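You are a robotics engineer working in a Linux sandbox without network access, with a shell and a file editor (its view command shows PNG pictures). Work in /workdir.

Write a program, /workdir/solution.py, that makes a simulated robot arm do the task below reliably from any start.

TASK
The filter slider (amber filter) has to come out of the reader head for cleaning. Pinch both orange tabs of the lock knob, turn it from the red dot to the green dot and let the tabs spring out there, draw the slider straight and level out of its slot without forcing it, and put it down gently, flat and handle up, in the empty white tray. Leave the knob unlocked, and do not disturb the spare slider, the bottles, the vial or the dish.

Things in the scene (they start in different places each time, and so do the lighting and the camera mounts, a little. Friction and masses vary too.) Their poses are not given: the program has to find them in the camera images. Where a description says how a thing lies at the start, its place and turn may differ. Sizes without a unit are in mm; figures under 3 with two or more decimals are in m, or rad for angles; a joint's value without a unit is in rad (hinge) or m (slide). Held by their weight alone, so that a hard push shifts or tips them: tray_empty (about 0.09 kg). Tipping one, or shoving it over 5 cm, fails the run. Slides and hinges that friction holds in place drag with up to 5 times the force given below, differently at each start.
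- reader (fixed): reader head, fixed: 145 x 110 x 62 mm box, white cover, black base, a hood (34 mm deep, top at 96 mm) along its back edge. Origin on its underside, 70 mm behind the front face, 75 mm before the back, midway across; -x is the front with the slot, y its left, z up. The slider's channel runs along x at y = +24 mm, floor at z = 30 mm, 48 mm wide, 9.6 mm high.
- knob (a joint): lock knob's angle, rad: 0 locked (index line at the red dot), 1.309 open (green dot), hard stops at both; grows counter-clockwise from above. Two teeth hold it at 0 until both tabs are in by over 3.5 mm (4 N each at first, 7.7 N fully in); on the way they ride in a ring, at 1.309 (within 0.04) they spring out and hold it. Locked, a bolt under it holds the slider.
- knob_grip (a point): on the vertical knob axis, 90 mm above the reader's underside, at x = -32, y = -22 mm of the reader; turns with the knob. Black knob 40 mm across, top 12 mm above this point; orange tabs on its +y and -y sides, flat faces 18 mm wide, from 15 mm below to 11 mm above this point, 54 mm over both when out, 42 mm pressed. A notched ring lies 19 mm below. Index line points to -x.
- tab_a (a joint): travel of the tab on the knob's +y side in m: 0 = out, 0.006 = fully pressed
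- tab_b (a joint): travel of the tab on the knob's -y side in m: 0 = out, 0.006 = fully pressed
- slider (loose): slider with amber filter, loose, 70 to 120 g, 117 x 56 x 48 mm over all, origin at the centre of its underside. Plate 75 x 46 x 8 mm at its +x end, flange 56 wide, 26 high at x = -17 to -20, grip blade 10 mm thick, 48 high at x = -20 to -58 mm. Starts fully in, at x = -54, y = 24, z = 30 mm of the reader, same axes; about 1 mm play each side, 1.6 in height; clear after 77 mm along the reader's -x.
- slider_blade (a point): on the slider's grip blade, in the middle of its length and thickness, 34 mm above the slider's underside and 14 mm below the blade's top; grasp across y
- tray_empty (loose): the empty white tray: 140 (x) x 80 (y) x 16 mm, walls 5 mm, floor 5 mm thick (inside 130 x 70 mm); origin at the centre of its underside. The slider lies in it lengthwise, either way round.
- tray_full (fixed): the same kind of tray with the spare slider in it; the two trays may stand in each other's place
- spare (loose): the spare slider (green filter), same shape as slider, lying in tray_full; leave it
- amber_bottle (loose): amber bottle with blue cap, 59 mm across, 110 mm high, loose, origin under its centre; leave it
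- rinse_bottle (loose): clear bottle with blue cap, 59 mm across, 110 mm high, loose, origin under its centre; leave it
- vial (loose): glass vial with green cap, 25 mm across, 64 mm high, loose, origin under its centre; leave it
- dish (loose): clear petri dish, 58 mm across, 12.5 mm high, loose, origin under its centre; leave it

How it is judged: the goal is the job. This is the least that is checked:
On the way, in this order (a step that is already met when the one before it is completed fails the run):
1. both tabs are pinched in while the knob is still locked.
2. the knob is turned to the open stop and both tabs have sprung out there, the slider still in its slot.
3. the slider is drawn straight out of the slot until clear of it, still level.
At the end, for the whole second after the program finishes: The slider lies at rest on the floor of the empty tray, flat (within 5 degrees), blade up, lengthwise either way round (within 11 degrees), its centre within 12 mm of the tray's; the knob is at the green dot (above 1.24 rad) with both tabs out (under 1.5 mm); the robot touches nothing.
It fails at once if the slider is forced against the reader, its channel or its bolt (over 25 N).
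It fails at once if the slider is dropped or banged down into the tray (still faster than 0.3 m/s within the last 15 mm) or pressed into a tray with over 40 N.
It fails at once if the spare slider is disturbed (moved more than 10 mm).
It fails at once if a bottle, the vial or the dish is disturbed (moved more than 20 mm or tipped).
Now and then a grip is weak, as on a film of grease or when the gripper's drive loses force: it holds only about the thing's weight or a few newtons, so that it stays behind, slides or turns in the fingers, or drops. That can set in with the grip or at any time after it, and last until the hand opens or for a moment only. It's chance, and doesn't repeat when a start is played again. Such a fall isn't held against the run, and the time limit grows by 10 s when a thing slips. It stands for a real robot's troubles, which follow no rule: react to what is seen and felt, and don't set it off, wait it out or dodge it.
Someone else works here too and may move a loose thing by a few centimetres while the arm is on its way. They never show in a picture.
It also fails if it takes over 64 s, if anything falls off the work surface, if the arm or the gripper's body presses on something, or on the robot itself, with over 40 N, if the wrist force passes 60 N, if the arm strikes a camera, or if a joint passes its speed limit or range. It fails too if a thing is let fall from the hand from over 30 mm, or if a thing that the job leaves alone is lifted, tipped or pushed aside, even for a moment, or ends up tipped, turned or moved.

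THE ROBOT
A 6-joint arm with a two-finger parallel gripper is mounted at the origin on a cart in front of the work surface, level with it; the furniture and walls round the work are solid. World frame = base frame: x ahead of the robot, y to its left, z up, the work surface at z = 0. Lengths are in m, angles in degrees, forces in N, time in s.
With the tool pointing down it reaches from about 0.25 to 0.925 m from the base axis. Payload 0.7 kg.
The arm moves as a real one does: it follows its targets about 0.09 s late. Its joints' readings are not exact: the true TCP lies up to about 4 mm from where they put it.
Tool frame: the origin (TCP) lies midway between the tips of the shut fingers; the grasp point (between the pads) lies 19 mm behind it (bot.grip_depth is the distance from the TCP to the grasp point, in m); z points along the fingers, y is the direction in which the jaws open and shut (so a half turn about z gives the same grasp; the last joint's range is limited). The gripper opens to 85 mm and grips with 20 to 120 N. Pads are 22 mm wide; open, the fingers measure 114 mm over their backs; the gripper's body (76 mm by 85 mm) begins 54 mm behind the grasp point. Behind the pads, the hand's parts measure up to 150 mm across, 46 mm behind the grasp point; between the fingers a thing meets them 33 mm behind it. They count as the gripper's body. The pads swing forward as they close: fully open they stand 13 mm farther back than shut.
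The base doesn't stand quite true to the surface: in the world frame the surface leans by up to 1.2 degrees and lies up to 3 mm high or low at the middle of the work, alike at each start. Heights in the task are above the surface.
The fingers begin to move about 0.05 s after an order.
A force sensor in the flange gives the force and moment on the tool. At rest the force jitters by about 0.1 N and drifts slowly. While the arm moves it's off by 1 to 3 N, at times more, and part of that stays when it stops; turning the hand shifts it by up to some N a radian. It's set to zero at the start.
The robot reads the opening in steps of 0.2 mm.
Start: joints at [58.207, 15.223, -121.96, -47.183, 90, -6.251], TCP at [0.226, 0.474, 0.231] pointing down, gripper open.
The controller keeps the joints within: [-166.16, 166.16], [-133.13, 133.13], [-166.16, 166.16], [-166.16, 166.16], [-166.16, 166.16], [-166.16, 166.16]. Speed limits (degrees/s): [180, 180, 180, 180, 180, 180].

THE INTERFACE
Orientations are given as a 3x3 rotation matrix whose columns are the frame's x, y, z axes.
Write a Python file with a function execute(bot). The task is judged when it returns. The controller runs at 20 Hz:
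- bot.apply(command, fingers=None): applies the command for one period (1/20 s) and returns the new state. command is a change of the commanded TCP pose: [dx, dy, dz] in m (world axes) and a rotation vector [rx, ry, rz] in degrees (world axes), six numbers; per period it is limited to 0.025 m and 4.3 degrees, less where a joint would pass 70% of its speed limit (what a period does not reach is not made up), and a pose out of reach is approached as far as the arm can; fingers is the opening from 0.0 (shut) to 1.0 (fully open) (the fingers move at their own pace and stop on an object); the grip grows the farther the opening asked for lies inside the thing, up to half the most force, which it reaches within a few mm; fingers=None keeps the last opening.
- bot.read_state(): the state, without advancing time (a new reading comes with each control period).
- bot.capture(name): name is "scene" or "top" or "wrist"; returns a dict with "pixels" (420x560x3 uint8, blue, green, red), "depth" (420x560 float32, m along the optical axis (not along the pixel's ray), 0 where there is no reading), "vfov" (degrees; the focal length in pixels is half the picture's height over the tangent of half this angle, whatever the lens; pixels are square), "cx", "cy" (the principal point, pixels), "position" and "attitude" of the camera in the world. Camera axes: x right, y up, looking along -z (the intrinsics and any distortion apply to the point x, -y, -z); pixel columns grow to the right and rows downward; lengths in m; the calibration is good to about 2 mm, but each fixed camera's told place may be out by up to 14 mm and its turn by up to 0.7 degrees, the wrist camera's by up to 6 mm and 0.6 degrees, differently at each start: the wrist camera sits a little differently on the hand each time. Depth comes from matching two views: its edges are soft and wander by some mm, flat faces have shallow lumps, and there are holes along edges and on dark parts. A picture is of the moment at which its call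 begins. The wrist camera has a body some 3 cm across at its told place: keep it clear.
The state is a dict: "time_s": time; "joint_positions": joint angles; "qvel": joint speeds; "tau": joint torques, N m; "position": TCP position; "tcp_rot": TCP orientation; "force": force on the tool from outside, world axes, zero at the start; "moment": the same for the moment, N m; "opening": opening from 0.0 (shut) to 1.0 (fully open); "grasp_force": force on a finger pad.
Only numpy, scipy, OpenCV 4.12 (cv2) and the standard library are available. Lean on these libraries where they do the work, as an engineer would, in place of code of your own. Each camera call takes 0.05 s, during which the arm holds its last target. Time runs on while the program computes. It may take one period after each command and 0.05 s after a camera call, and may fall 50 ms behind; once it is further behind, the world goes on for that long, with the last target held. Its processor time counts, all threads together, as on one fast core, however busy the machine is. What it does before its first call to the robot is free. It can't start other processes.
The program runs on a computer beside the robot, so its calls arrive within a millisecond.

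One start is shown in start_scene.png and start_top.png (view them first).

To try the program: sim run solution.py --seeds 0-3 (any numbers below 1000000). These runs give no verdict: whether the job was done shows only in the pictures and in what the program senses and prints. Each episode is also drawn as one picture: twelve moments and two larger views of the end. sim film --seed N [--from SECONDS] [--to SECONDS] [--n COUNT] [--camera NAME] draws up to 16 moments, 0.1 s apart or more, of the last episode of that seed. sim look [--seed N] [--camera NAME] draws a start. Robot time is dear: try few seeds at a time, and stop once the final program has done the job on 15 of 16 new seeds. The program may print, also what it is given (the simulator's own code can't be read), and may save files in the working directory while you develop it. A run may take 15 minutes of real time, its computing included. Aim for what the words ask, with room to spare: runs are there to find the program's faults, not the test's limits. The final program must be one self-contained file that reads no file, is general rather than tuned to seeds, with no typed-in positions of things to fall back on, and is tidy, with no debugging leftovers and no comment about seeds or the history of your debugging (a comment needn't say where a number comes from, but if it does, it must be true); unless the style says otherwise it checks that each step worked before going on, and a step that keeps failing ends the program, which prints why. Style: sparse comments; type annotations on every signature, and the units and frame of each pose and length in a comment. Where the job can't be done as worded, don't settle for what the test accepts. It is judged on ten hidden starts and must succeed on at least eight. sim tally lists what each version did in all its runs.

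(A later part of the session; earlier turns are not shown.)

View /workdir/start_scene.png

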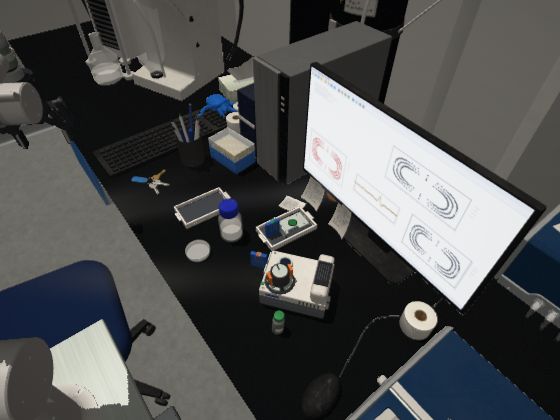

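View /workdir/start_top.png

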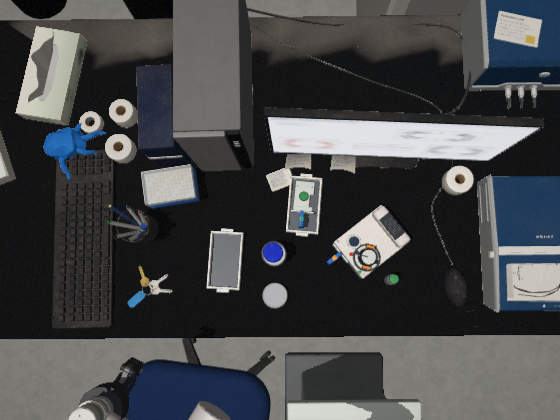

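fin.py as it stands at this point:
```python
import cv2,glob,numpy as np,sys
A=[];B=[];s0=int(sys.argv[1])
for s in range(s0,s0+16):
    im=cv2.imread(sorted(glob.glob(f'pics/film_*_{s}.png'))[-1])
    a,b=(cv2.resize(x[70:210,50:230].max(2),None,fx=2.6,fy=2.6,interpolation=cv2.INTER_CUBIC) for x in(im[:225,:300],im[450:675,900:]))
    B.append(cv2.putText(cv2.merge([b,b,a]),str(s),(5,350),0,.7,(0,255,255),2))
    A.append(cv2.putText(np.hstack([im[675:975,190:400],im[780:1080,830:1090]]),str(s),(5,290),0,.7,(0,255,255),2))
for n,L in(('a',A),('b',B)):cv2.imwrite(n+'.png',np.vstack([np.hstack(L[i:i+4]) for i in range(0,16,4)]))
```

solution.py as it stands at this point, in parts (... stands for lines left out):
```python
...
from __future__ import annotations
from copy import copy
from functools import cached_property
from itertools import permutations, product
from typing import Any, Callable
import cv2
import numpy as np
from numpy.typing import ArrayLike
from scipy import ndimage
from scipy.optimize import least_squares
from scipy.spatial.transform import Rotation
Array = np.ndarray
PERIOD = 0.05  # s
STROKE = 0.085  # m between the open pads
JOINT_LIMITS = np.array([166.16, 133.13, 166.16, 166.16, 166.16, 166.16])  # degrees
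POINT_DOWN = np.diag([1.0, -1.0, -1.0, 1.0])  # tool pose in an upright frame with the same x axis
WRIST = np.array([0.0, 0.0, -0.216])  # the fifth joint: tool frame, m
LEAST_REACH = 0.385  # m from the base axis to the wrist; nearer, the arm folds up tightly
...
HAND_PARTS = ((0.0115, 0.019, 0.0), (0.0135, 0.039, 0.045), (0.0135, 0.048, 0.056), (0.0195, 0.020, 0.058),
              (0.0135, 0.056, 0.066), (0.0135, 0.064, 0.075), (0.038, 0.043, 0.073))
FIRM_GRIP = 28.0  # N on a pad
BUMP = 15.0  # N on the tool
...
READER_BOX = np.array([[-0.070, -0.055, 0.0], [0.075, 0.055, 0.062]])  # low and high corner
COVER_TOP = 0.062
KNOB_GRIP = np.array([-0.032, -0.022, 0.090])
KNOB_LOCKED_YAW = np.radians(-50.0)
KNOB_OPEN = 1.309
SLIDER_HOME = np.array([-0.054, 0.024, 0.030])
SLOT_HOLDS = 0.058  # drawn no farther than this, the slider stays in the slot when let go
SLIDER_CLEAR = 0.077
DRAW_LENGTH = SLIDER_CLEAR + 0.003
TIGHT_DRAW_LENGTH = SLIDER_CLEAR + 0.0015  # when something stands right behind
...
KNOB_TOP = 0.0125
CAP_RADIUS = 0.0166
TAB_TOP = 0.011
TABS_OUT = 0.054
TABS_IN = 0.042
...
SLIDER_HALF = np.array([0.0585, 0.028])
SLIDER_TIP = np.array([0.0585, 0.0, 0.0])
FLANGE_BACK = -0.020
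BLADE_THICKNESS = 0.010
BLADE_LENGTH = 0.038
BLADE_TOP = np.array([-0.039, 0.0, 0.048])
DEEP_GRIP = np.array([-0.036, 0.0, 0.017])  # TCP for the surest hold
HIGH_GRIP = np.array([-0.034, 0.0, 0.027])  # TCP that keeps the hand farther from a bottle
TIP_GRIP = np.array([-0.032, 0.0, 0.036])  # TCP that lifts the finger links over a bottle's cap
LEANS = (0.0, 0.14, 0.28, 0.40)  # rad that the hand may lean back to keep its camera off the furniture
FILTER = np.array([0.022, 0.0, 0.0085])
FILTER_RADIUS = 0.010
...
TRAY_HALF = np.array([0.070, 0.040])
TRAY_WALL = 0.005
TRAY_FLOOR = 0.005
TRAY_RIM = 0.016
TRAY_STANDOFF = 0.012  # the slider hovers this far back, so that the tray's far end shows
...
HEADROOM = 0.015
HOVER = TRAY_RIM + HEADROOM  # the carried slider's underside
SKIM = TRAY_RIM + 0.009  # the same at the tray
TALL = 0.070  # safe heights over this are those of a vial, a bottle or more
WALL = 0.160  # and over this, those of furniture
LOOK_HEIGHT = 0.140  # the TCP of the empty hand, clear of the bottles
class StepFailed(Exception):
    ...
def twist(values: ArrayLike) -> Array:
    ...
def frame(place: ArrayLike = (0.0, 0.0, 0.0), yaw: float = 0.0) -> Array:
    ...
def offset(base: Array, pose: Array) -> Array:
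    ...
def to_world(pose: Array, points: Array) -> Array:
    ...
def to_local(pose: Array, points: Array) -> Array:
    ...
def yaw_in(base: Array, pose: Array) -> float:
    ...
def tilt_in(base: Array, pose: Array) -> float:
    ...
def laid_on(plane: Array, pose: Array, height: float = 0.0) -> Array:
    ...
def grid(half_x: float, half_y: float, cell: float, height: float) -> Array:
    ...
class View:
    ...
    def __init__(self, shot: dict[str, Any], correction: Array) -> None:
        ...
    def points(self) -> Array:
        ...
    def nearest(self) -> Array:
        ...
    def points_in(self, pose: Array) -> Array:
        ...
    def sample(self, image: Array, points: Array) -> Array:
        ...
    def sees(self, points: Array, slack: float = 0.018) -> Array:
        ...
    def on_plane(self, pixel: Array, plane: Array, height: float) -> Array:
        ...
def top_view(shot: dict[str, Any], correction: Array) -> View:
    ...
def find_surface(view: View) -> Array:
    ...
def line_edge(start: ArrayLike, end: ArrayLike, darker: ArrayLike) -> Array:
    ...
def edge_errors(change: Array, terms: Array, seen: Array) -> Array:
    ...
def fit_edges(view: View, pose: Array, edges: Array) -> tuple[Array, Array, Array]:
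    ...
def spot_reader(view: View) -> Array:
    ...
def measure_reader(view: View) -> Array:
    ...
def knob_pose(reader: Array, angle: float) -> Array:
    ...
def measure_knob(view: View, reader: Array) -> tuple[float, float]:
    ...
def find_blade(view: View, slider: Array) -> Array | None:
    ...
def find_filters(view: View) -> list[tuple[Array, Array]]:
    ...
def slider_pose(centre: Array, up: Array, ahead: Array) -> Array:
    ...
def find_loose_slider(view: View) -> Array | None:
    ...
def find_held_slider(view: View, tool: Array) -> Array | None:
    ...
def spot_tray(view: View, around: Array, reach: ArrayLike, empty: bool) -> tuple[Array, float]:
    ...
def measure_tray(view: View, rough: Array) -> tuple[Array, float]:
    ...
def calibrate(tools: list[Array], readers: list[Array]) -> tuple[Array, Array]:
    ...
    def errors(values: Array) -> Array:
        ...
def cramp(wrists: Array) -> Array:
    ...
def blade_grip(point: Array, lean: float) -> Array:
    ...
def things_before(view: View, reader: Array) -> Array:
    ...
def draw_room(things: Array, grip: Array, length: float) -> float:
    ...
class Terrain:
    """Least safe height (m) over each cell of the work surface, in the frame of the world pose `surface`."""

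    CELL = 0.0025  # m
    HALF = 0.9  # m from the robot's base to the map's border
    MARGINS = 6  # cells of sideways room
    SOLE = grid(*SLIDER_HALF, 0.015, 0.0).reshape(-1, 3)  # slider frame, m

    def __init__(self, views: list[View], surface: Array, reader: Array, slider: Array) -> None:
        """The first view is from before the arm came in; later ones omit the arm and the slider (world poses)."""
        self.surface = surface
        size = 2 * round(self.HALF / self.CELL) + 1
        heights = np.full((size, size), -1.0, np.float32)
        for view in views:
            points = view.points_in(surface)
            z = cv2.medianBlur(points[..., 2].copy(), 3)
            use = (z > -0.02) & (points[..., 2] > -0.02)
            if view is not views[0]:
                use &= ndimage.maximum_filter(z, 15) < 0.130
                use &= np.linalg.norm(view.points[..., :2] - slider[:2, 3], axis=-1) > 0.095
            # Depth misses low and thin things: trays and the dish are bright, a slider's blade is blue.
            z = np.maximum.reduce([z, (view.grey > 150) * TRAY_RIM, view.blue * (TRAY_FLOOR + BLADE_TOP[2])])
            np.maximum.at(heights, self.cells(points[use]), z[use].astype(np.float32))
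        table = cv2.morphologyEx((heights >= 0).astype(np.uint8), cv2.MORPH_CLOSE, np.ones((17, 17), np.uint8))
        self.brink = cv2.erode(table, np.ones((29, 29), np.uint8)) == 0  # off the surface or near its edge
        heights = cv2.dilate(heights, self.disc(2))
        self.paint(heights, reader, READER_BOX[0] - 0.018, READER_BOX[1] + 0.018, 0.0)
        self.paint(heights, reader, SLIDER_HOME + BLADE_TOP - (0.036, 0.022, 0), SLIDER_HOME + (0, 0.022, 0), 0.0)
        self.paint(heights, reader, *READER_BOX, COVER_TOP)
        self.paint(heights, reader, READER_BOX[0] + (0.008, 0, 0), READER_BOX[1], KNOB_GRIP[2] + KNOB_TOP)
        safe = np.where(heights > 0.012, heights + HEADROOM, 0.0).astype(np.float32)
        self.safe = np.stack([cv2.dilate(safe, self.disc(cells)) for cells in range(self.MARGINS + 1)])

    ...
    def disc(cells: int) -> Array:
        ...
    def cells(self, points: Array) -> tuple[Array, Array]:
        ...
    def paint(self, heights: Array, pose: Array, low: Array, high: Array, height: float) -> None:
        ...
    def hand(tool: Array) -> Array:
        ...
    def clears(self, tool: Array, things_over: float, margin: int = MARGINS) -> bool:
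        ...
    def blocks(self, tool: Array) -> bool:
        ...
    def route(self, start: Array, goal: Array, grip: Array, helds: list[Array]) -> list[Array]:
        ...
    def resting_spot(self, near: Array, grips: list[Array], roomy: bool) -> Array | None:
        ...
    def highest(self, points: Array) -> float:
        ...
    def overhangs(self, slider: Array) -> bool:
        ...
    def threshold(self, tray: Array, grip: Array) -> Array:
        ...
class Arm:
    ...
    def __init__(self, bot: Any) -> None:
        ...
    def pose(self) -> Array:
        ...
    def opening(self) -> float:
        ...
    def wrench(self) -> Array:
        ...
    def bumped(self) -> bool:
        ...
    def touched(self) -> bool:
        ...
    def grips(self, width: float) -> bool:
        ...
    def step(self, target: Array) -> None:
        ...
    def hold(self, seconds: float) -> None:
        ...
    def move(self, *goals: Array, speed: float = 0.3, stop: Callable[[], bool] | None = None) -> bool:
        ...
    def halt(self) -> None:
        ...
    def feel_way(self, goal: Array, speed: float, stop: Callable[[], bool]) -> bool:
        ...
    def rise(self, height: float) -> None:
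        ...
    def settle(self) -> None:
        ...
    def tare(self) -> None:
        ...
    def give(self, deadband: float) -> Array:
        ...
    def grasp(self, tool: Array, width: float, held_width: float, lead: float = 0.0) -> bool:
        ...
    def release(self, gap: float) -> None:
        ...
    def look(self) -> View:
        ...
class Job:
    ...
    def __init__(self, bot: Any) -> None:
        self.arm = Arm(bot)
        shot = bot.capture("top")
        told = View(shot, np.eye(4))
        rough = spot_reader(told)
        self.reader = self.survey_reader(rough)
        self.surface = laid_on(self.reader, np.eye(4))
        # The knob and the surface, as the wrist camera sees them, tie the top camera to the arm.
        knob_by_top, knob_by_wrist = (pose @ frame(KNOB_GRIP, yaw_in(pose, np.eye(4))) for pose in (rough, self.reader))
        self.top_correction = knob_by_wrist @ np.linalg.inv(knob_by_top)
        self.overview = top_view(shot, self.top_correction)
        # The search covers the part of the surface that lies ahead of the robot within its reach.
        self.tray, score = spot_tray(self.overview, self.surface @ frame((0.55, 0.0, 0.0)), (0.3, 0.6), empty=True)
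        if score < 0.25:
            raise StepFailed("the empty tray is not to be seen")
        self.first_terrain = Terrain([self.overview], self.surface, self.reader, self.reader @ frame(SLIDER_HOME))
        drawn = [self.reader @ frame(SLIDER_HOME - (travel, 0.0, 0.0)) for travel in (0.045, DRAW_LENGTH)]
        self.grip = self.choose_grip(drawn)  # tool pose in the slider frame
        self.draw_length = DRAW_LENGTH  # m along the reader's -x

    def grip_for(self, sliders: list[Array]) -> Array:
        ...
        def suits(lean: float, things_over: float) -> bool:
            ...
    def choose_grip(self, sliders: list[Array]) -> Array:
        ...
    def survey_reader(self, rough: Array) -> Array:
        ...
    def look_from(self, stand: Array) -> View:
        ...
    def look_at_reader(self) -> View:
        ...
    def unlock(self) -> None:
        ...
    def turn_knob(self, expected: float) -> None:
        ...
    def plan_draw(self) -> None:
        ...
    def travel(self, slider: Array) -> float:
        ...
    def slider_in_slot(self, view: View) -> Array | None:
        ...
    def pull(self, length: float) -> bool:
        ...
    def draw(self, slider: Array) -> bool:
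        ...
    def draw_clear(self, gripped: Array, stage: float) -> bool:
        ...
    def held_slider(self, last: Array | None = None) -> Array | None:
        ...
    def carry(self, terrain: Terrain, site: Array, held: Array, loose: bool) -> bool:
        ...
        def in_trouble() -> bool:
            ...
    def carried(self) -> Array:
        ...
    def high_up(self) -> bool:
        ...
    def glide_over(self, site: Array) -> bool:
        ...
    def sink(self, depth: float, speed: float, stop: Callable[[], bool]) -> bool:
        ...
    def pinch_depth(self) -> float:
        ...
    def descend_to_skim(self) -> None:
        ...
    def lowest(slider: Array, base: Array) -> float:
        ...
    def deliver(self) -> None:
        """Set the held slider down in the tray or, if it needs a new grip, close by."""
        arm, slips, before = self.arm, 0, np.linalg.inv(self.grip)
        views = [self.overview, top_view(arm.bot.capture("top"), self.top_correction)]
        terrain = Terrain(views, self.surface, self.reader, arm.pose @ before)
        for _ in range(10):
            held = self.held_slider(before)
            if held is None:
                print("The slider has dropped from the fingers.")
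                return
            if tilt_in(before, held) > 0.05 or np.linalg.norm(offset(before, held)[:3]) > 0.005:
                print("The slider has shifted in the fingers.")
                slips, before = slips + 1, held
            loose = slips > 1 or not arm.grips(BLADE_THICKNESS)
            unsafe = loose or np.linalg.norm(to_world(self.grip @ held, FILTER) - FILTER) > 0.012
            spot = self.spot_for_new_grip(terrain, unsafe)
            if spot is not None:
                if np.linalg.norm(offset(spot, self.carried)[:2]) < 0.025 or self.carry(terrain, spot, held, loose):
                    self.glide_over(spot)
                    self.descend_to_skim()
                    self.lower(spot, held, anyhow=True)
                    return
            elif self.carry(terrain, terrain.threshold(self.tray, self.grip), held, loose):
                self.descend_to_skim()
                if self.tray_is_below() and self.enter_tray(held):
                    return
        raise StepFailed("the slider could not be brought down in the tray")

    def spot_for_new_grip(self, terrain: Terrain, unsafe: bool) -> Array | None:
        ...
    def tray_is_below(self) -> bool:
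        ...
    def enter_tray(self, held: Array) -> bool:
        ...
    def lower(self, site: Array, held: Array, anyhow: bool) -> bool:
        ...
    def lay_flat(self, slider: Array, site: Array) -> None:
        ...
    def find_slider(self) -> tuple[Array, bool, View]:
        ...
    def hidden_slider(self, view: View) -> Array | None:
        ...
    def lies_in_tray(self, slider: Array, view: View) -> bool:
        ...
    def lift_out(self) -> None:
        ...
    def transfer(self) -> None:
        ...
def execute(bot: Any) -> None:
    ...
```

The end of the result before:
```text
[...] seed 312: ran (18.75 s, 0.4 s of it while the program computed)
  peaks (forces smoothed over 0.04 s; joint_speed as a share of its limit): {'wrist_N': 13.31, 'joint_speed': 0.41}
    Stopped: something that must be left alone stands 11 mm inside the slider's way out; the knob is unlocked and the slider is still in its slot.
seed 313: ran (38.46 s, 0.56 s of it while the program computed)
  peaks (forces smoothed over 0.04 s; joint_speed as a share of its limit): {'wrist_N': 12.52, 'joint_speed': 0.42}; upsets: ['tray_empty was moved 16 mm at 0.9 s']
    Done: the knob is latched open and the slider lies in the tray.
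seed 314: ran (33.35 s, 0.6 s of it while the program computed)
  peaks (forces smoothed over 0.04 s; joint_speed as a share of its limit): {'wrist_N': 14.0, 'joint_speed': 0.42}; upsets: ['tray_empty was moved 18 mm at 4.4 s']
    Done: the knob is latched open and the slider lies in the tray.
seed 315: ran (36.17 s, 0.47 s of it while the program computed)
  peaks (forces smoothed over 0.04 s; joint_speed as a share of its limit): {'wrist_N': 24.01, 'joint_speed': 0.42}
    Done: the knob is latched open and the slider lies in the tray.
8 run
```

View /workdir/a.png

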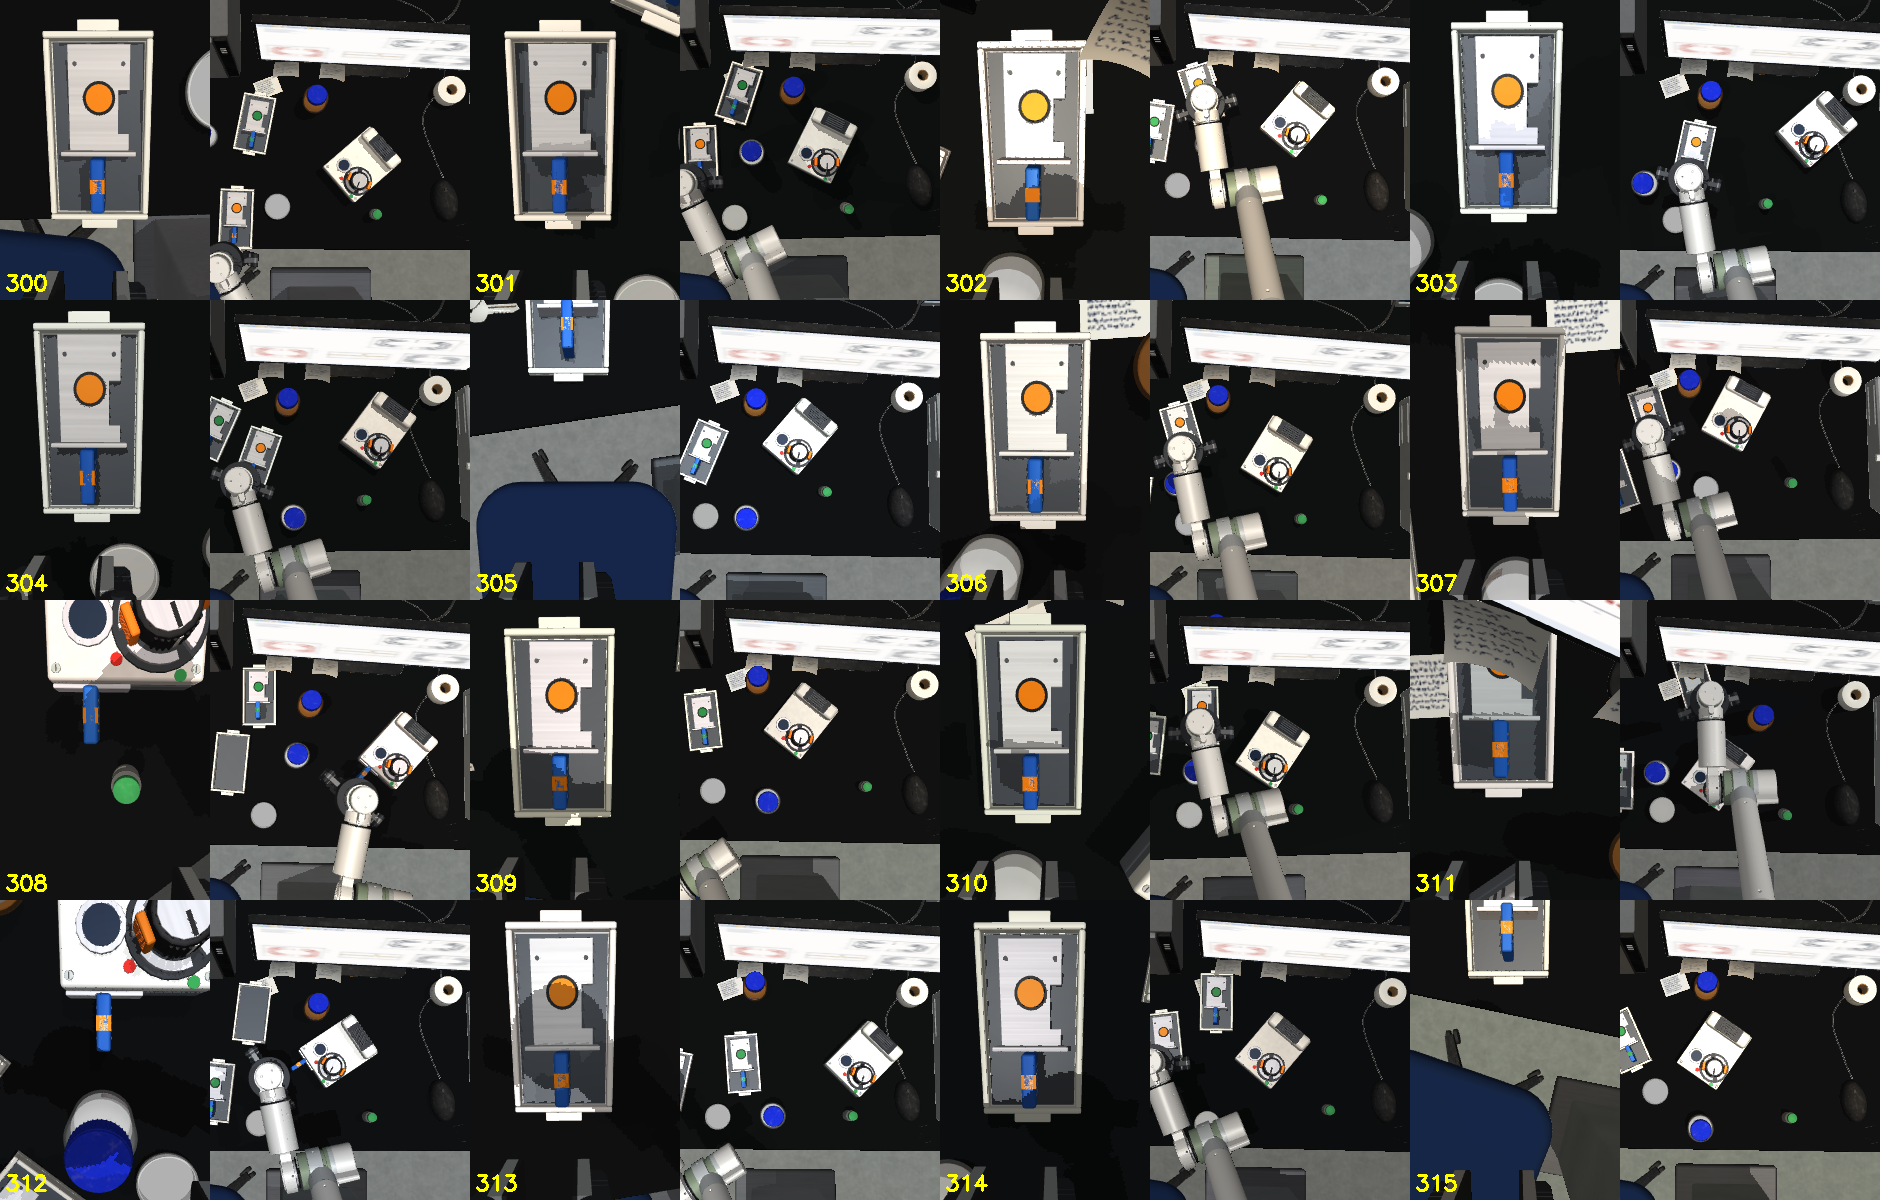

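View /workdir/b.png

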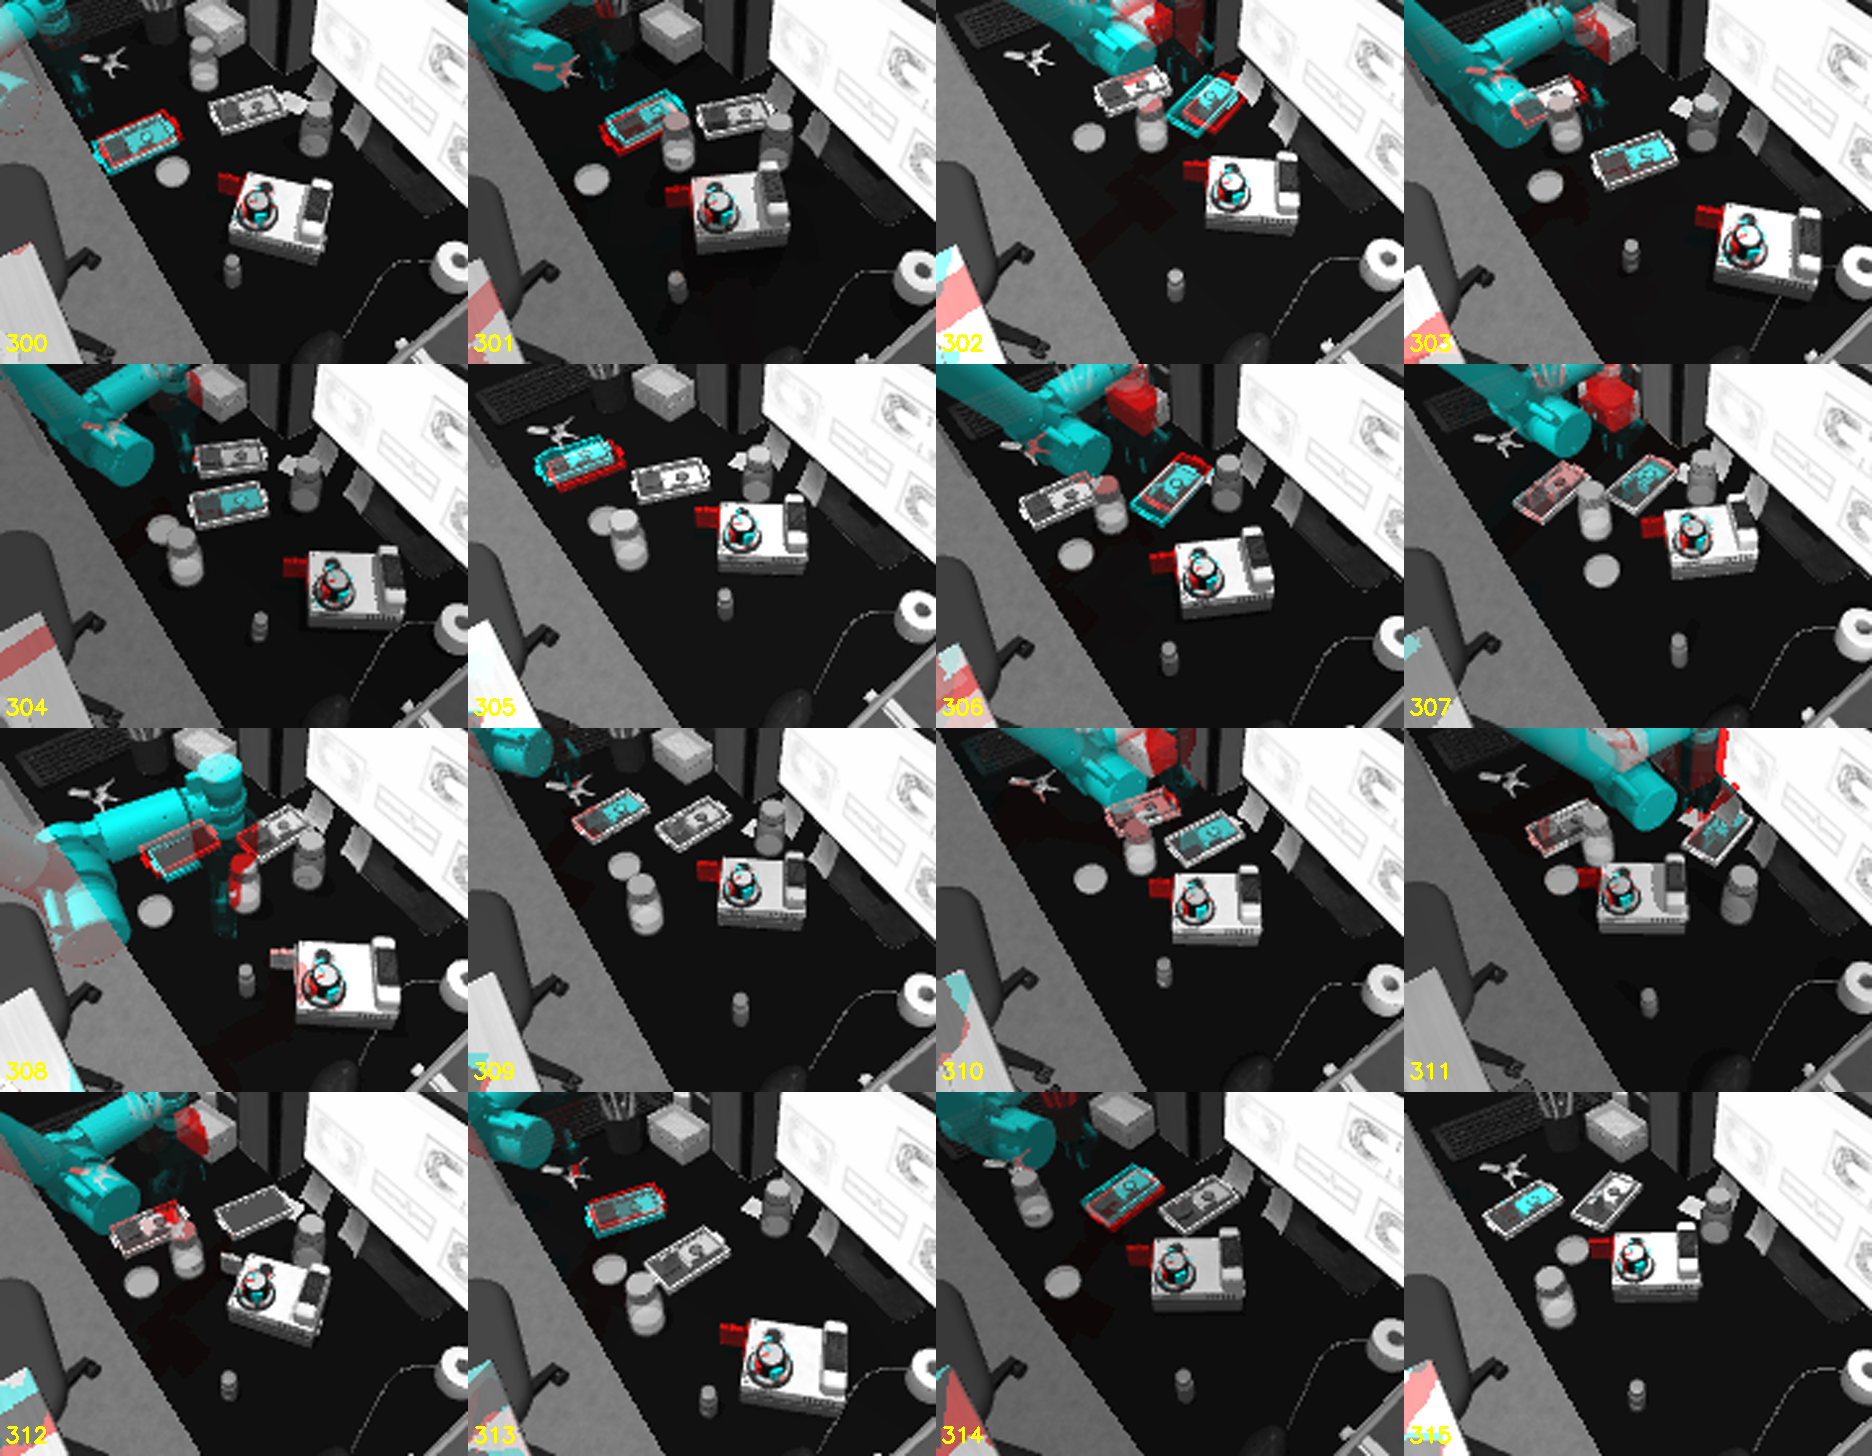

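```bash
cd /workdir; cp solution.py v3sol.py; python3 - <<'E'
s=open('solution.py').read()
def rep(a,b):
    global s
    assert s.count(a)==1,(s.count(a),a); s=s.replace(a,b)
rep('''    def __init__(self, views: list[View], surface: Array, reader: Array, slider: Array) -> None:
        """The first view is from before the arm came in; later ones omit the arm and the slider (world poses)."""
''','''    def __init__(self, views: list[View], parked: Array, surface: Array, reader: Array, slider: Array) -> None:
        """Map all but the arm and the slider; the poses are in the world frame.

        In the first view the tool is at `parked`, in any later one it holds the `slider`.
        """
''')
rep('''            if view is not views[0]:
                use &= ndimage.maximum_filter(z, 15) < 0.130
                use &= np.linalg.norm(view.points[..., :2] - slider[:2, 3], axis=-1) > 0.095
''','''            low, places = ndimage.maximum_filter(z, 15) < 0.130, view.points[..., :2]
            if view is views[0]:
                reach = parked[:2, 3]  # base to tool: world, m
                along = np.clip(places @ reach / (reach @ reach), 0.0, 1.0)
                use &= low | (np.linalg.norm(places - along[..., None] * reach, axis=-1) > 0.200)
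            else:
                use &= low & (np.linalg.norm(places - slider[:2, 3], axis=-1) > 0.095)
''')
rep('''        shot = bot.capture("top")
''','''        self.parked = self.arm.pose
        shot = bot.capture("top")
''')
rep('''        self.first_terrain = Terrain([self.overview], self.surface, self.reader, self.reader @ frame(SLIDER_HOME))
        drawn = [self.reader @ frame(SLIDER_HOME - (travel, 0.0, 0.0)) for travel in (0.045, DRAW_LENGTH)]
''','''        home = self.reader @ frame(SLIDER_HOME)
        self.first_terrain = Terrain([self.overview], self.parked, self.surface, self.reader, home)
        drawn = [home @ frame((-travel, 0.0, 0.0)) for travel in (0.045, DRAW_LENGTH)]
''')
rep("Terrain(views, self.surface","Terrain(views, self.parked, self.surface")
open('solution.py','w').write(s)
import solution as N,v3sol as O,pickle,glob,numpy as np
for f in sorted(glob.glob('d/start*'))[::3]:
    c=pickle.load(open(f,'rb'))['top'];r=N.spot_reader(N.View(c,np.eye(4)));S=N.laid_on(r,np.eye(4));v=N.top_view(c,np.eye(4))
    a=O.Terrain([v],S,r,r).safe[0];b=N.Terrain([v],N.frame((.226,.474,.23)),S,r,r).safe[0]
    print(a[440:490,280:600].max().round(2),b[440:490,280:600].max().round(2),np.abs(a-b)[500:].max().round(3))
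E
awk 'length>120' solution.py; python3 -m pyflakes solution.py; sim run solution.py --seeds 400-407 | grep -v "printed:\|drawn"; sim run solution.py --seeds 408-415 | grep -v "printed:\|drawn"; python3 fin.py 400
```

View /workdir/a.png

View /workdir/b.png

```text
0.5 0.0 0.0
0.5 0.0 0.0
0.5 0.0 0.0
0.5 0.03 0.0
0.5 0.03 0.0
0.5 0.03 0.0
0.5 0.0 0.0
0.5 0.0 0.0
0.5 0.03 0.0
seed 400: ran (31.76 s, 0.56 s of it while the program computed)
  peaks (forces smoothed over 0.04 s; joint_speed as a share of its limit): {'wrist_N': 14.1, 'joint_speed': 0.41}
    Done: the knob is latched open and the slider lies in the tray.
seed 401: ran (37.18 s, 0.62 s of it while the program computed)
  peaks (forces smoothed over 0.04 s; joint_speed as a share of its limit): {'wrist_N': 23.71, 'joint_speed': 0.43}; upsets: ['tray_empty was moved 19 mm at 27.4 s']
    Done: the knob is latched open and the slider lies in the tray.
seed 402: ran (18.81 s, 0.46 s of it while the program computed)
  peaks (forces smoothed over 0.04 s; joint_speed as a share of its limit): {'wrist_N': 12.35, 'joint_speed': 0.41}; upsets: ['tray_empty was moved 20 mm at 0.9 s']
    Stopped: something that must be left alone stands 1 mm inside the slider's way out; the knob is unlocked and the slider is still in its slot.
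seed 403: ran (35.93 s, 0.57 s of it while the program computed)
  peaks (forces smoothed over 0.04 s; joint_speed as a share of its limit): {'wrist_N': 22.96, 'joint_speed': 0.43}; upsets: ['tray_empty was moved 28 mm at 1.4 s']
    Done: the knob is latched open and the slider lies in the tray.
seed 404: ran (44.62 s, 0.57 s of it while the program computed)
  peaks (forces smoothed over 0.04 s; joint_speed as a share of its limit): {'wrist_N': 26.53, 'joint_speed': 0.43}; upsets: ['tray_empty was moved 27 mm at 1.1 s']
    The slider slips in the fingers while in its slot.
    Done: the knob is latched open and the slider lies in the tray.
seed 405: ran (34.57 s, 0.57 s of it while the program computed)
  peaks (forces smoothed over 0.04 s; joint_speed as a share of its limit): {'wrist_N': 15.23, 'joint_speed': 0.42}
    The fingers have no firm hold.
    Done: the knob is latched open and the slider lies in the tray.
seed 406: ran (32.48 s, 0.53 s of it while the program computed)
  peaks (forces smoothed over 0.04 s; joint_speed as a share of its limit): {'wrist_N': 27.44, 'joint_speed': 0.42}
    Done: the knob is latched open and the slider lies in the tray.
seed 407: ran (36.21 s, 0.66 s of it while the program computed)
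  peaks (forces smoothed over 0.04 s; joint_speed as a share of its limit): {'wrist_N': 19.59, 'joint_speed': 0.47}
    Done: the knob is latched open and the slider lies in the tray.
8 run
seed 408: ran (36.15 s, 0.7 s of it while the program computed)
  peaks (forces smoothed over 0.04 s; joint_speed as a share of its limit): {'wrist_N': 23.03, 'joint_speed': 0.42}; upsets: ['tray_empty was moved 26 mm at 0.7 s']
    Done: the knob is latched open and the slider lies in the tray.
seed 409: ran (36.13 s, 0.63 s of it while the program computed)
  peaks (forces smoothed over 0.04 s; joint_speed as a share of its limit): {'wrist_N': 22.58, 'joint_speed': 0.43}
    Done: the knob is latched open and the slider lies in the tray.
seed 410: ran (36.55 s, 0.65 s of it while the program computed)
  peaks (forces smoothed over 0.04 s; joint_speed as a share of its limit): {'wrist_N': 23.16, 'joint_speed': 0.42}
    Done: the knob is latched open and the slider lies in the tray.
seed 411: ran (18.85 s, 0.45 s of it while the program computed)
  peaks (forces smoothed over 0.04 s; joint_speed as a share of its limit): {'wrist_N': 22.34, 'joint_speed': 0.42}
    Stopped: something that must be left alone stands 4 mm inside the slider's way out; the knob is unlocked and the slider is still in its slot.
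seed 412: ran (36.01 s, 0.51 s of it while the program computed)
  peaks (forces smoothed over 0.04 s; joint_speed as a share of its limit): {'wrist_N': 15.21, 'joint_speed': 0.43}
    Done: the knob is latched open and the slider lies in the tray.
seed 413: ran (19.08 s, 0.43 s of it while the program computed)
  peaks (forces smoothed over 0.04 s; joint_speed as a share of its limit): {'wrist_N': 17.69, 'joint_speed': 0.41}
    Stopped: something that must be left alone stands 8 mm inside the slider's way out; the knob is unlocked and the slider is still in its slot.
seed 414: ran (35.37 s, 0.52 s of it while the program computed)
  peaks (forces smoothed over 0.04 s; joint_speed as a share of its limit): {'wrist_N': 22.77, 'joint_speed': 0.43}
    Done: the knob is latched open and the slider lies in the tray.
seed 415: ran (33.37 s, 0.47 s of it while the program computed)
  peaks (forces smoothed over 0.04 s; joint_speed as a share of its limit): {'wrist_N': 12.8, 'joint_speed': 0.42}
    Done: the knob is latched open and the slider lies in the tray.
8 run
```

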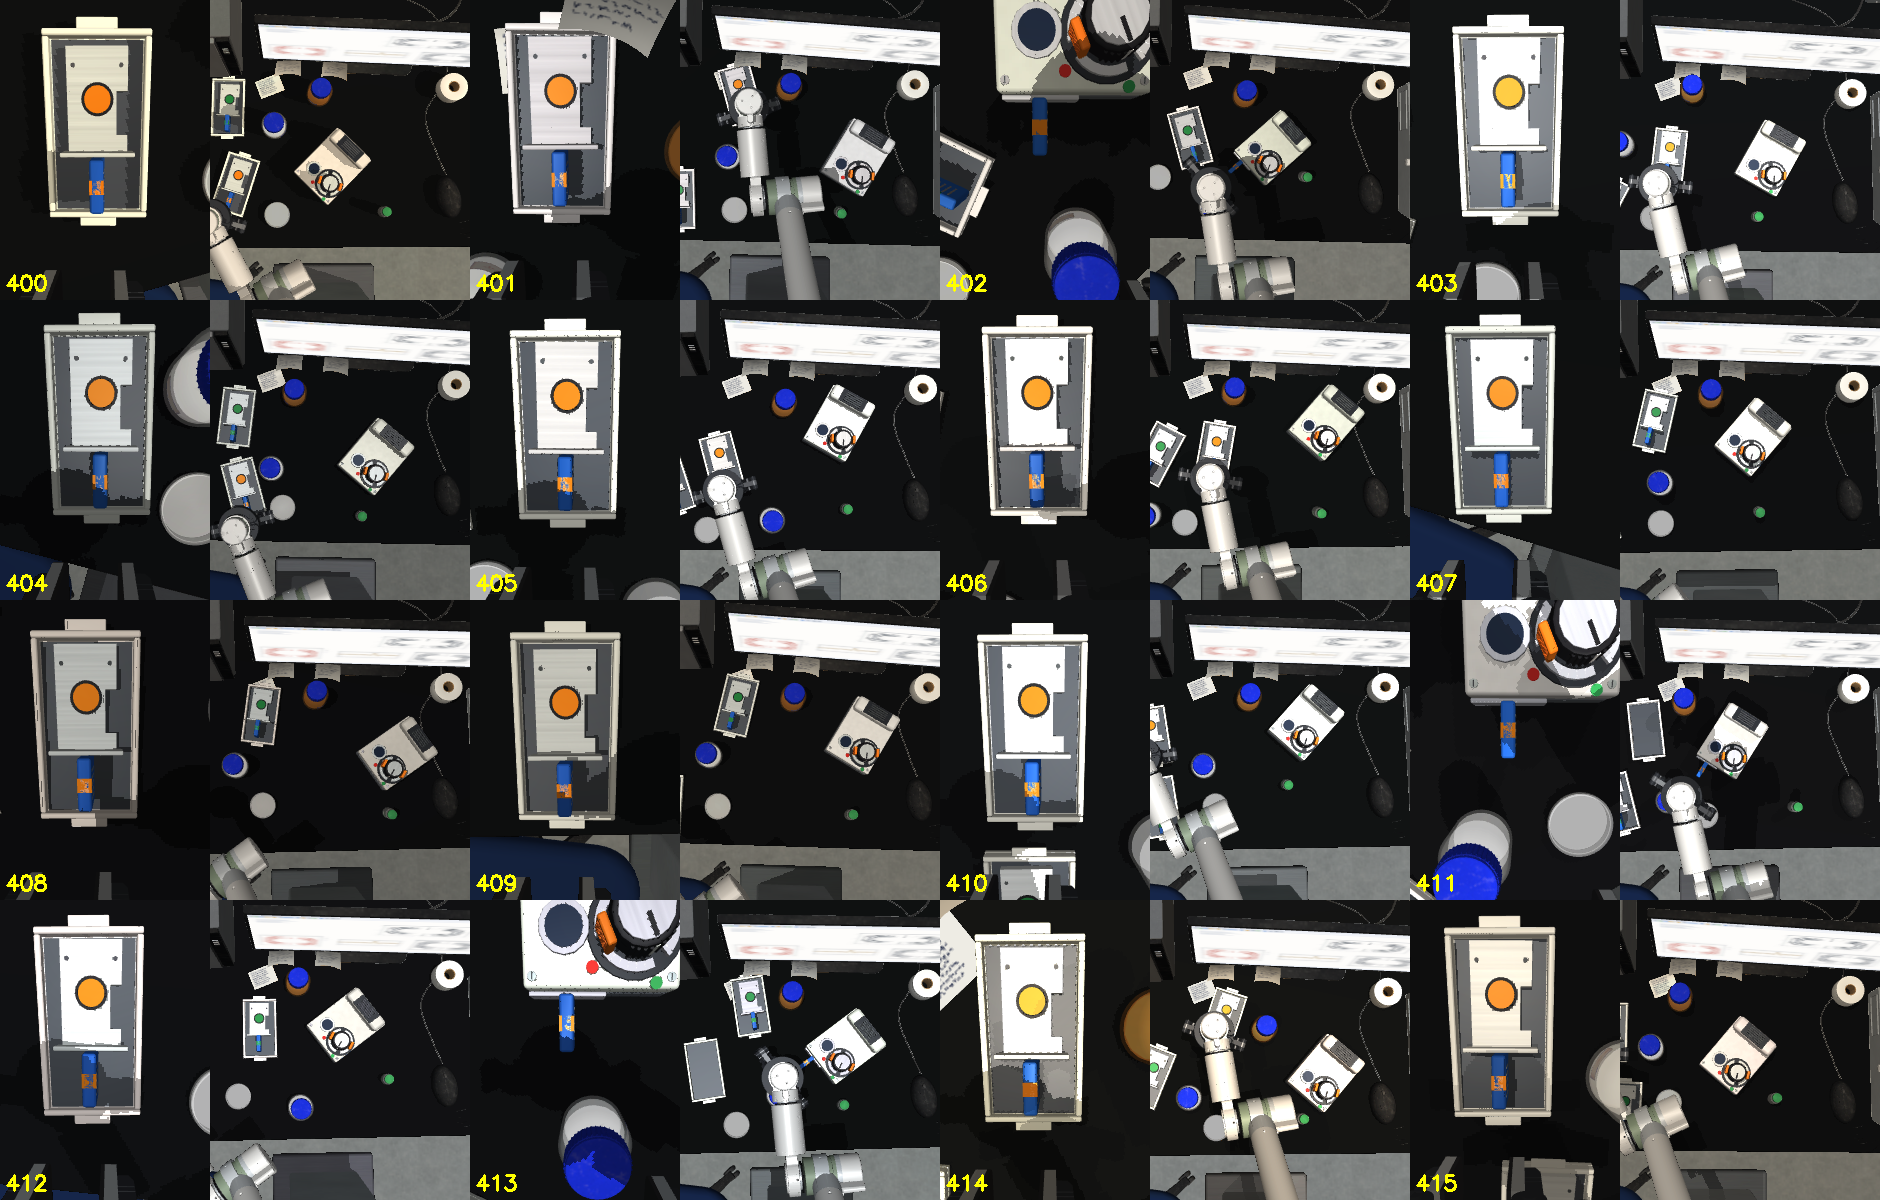

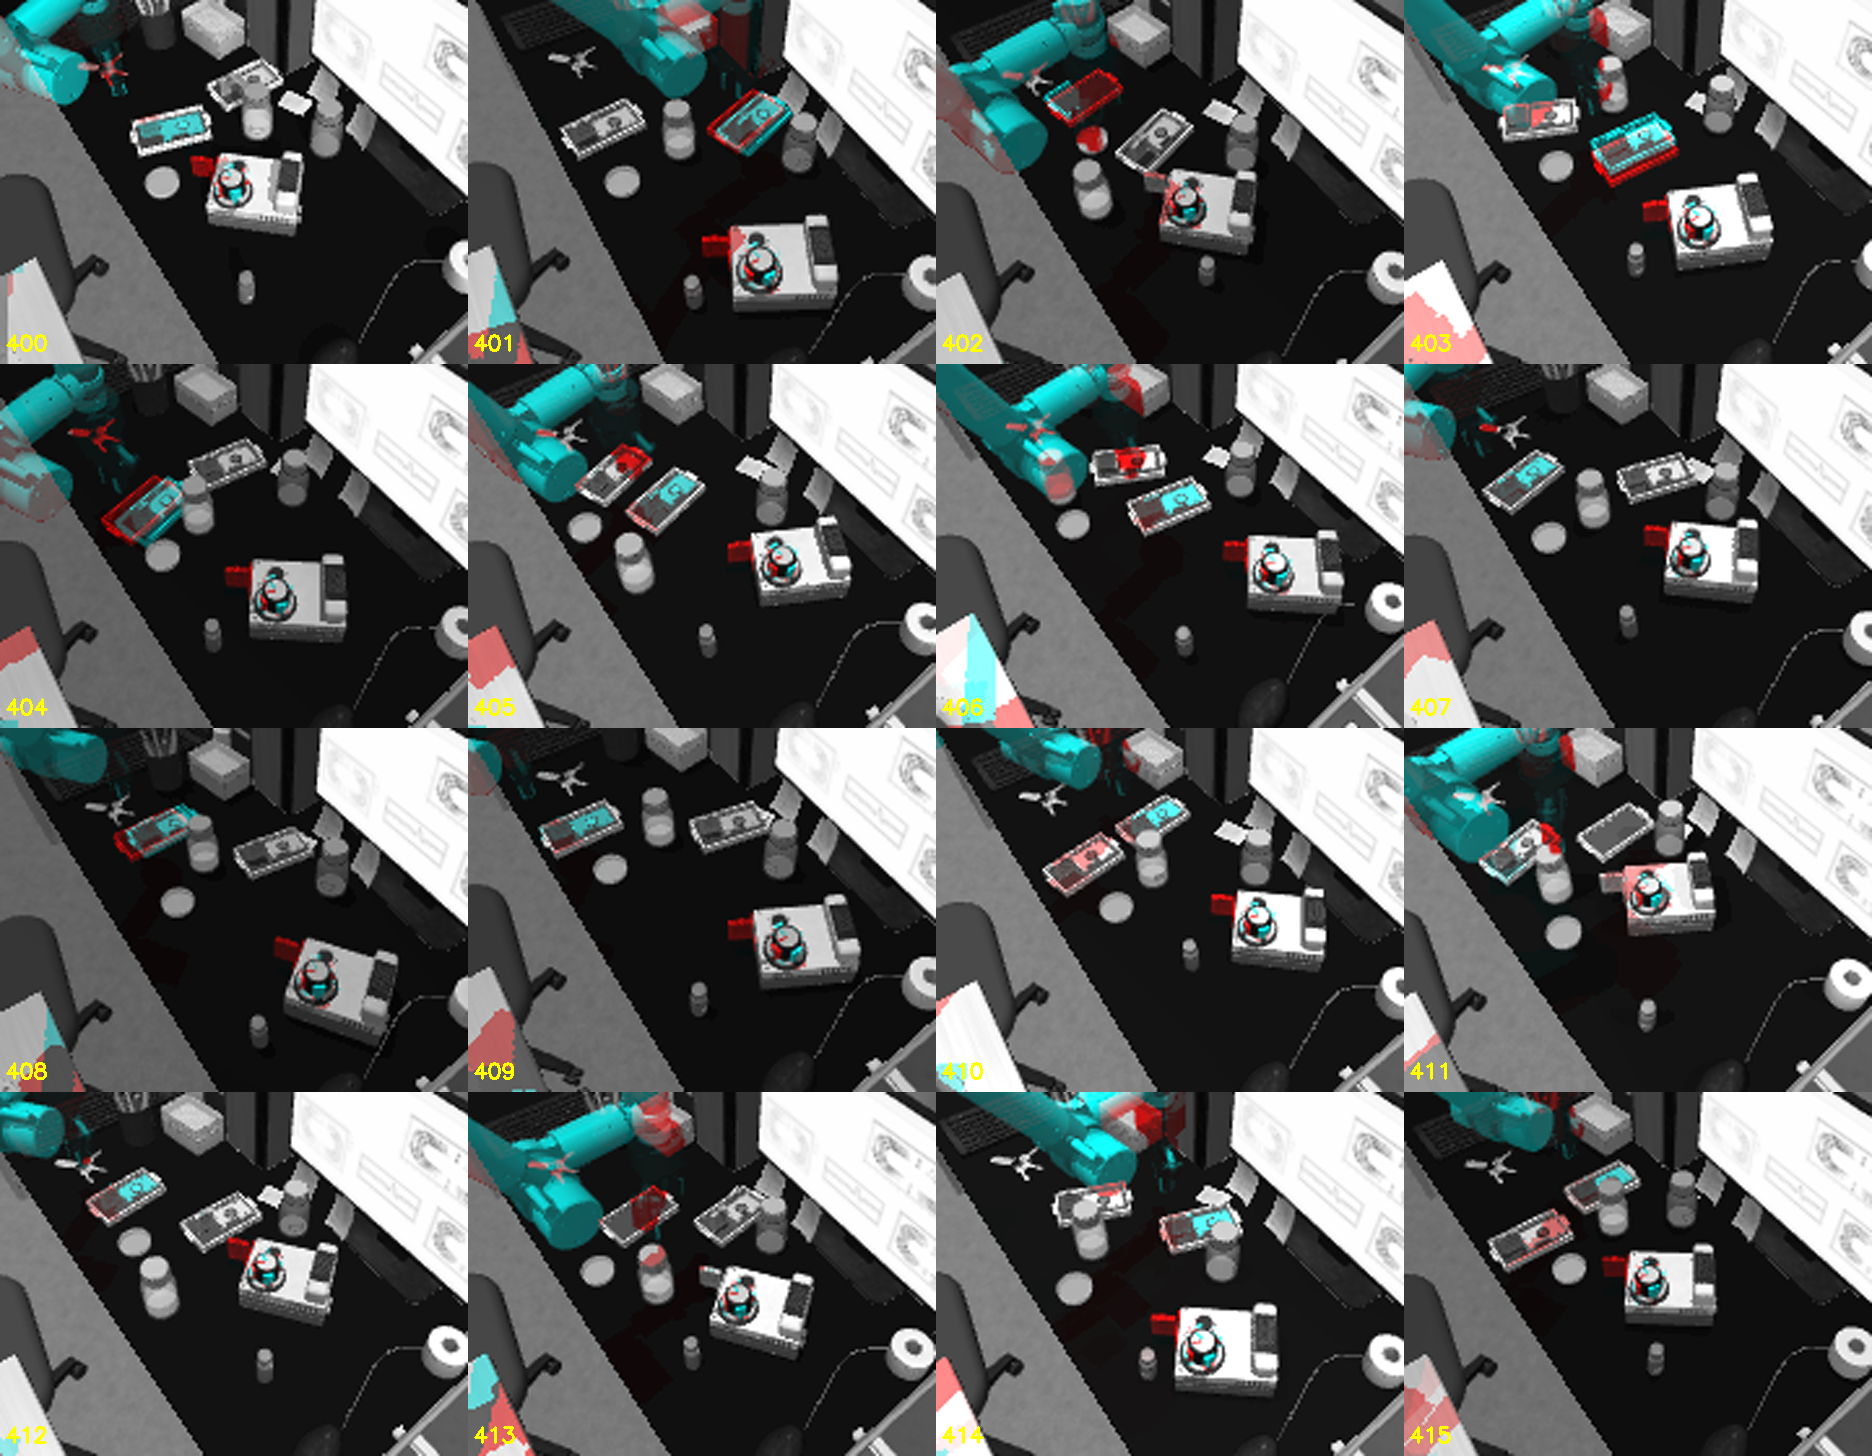

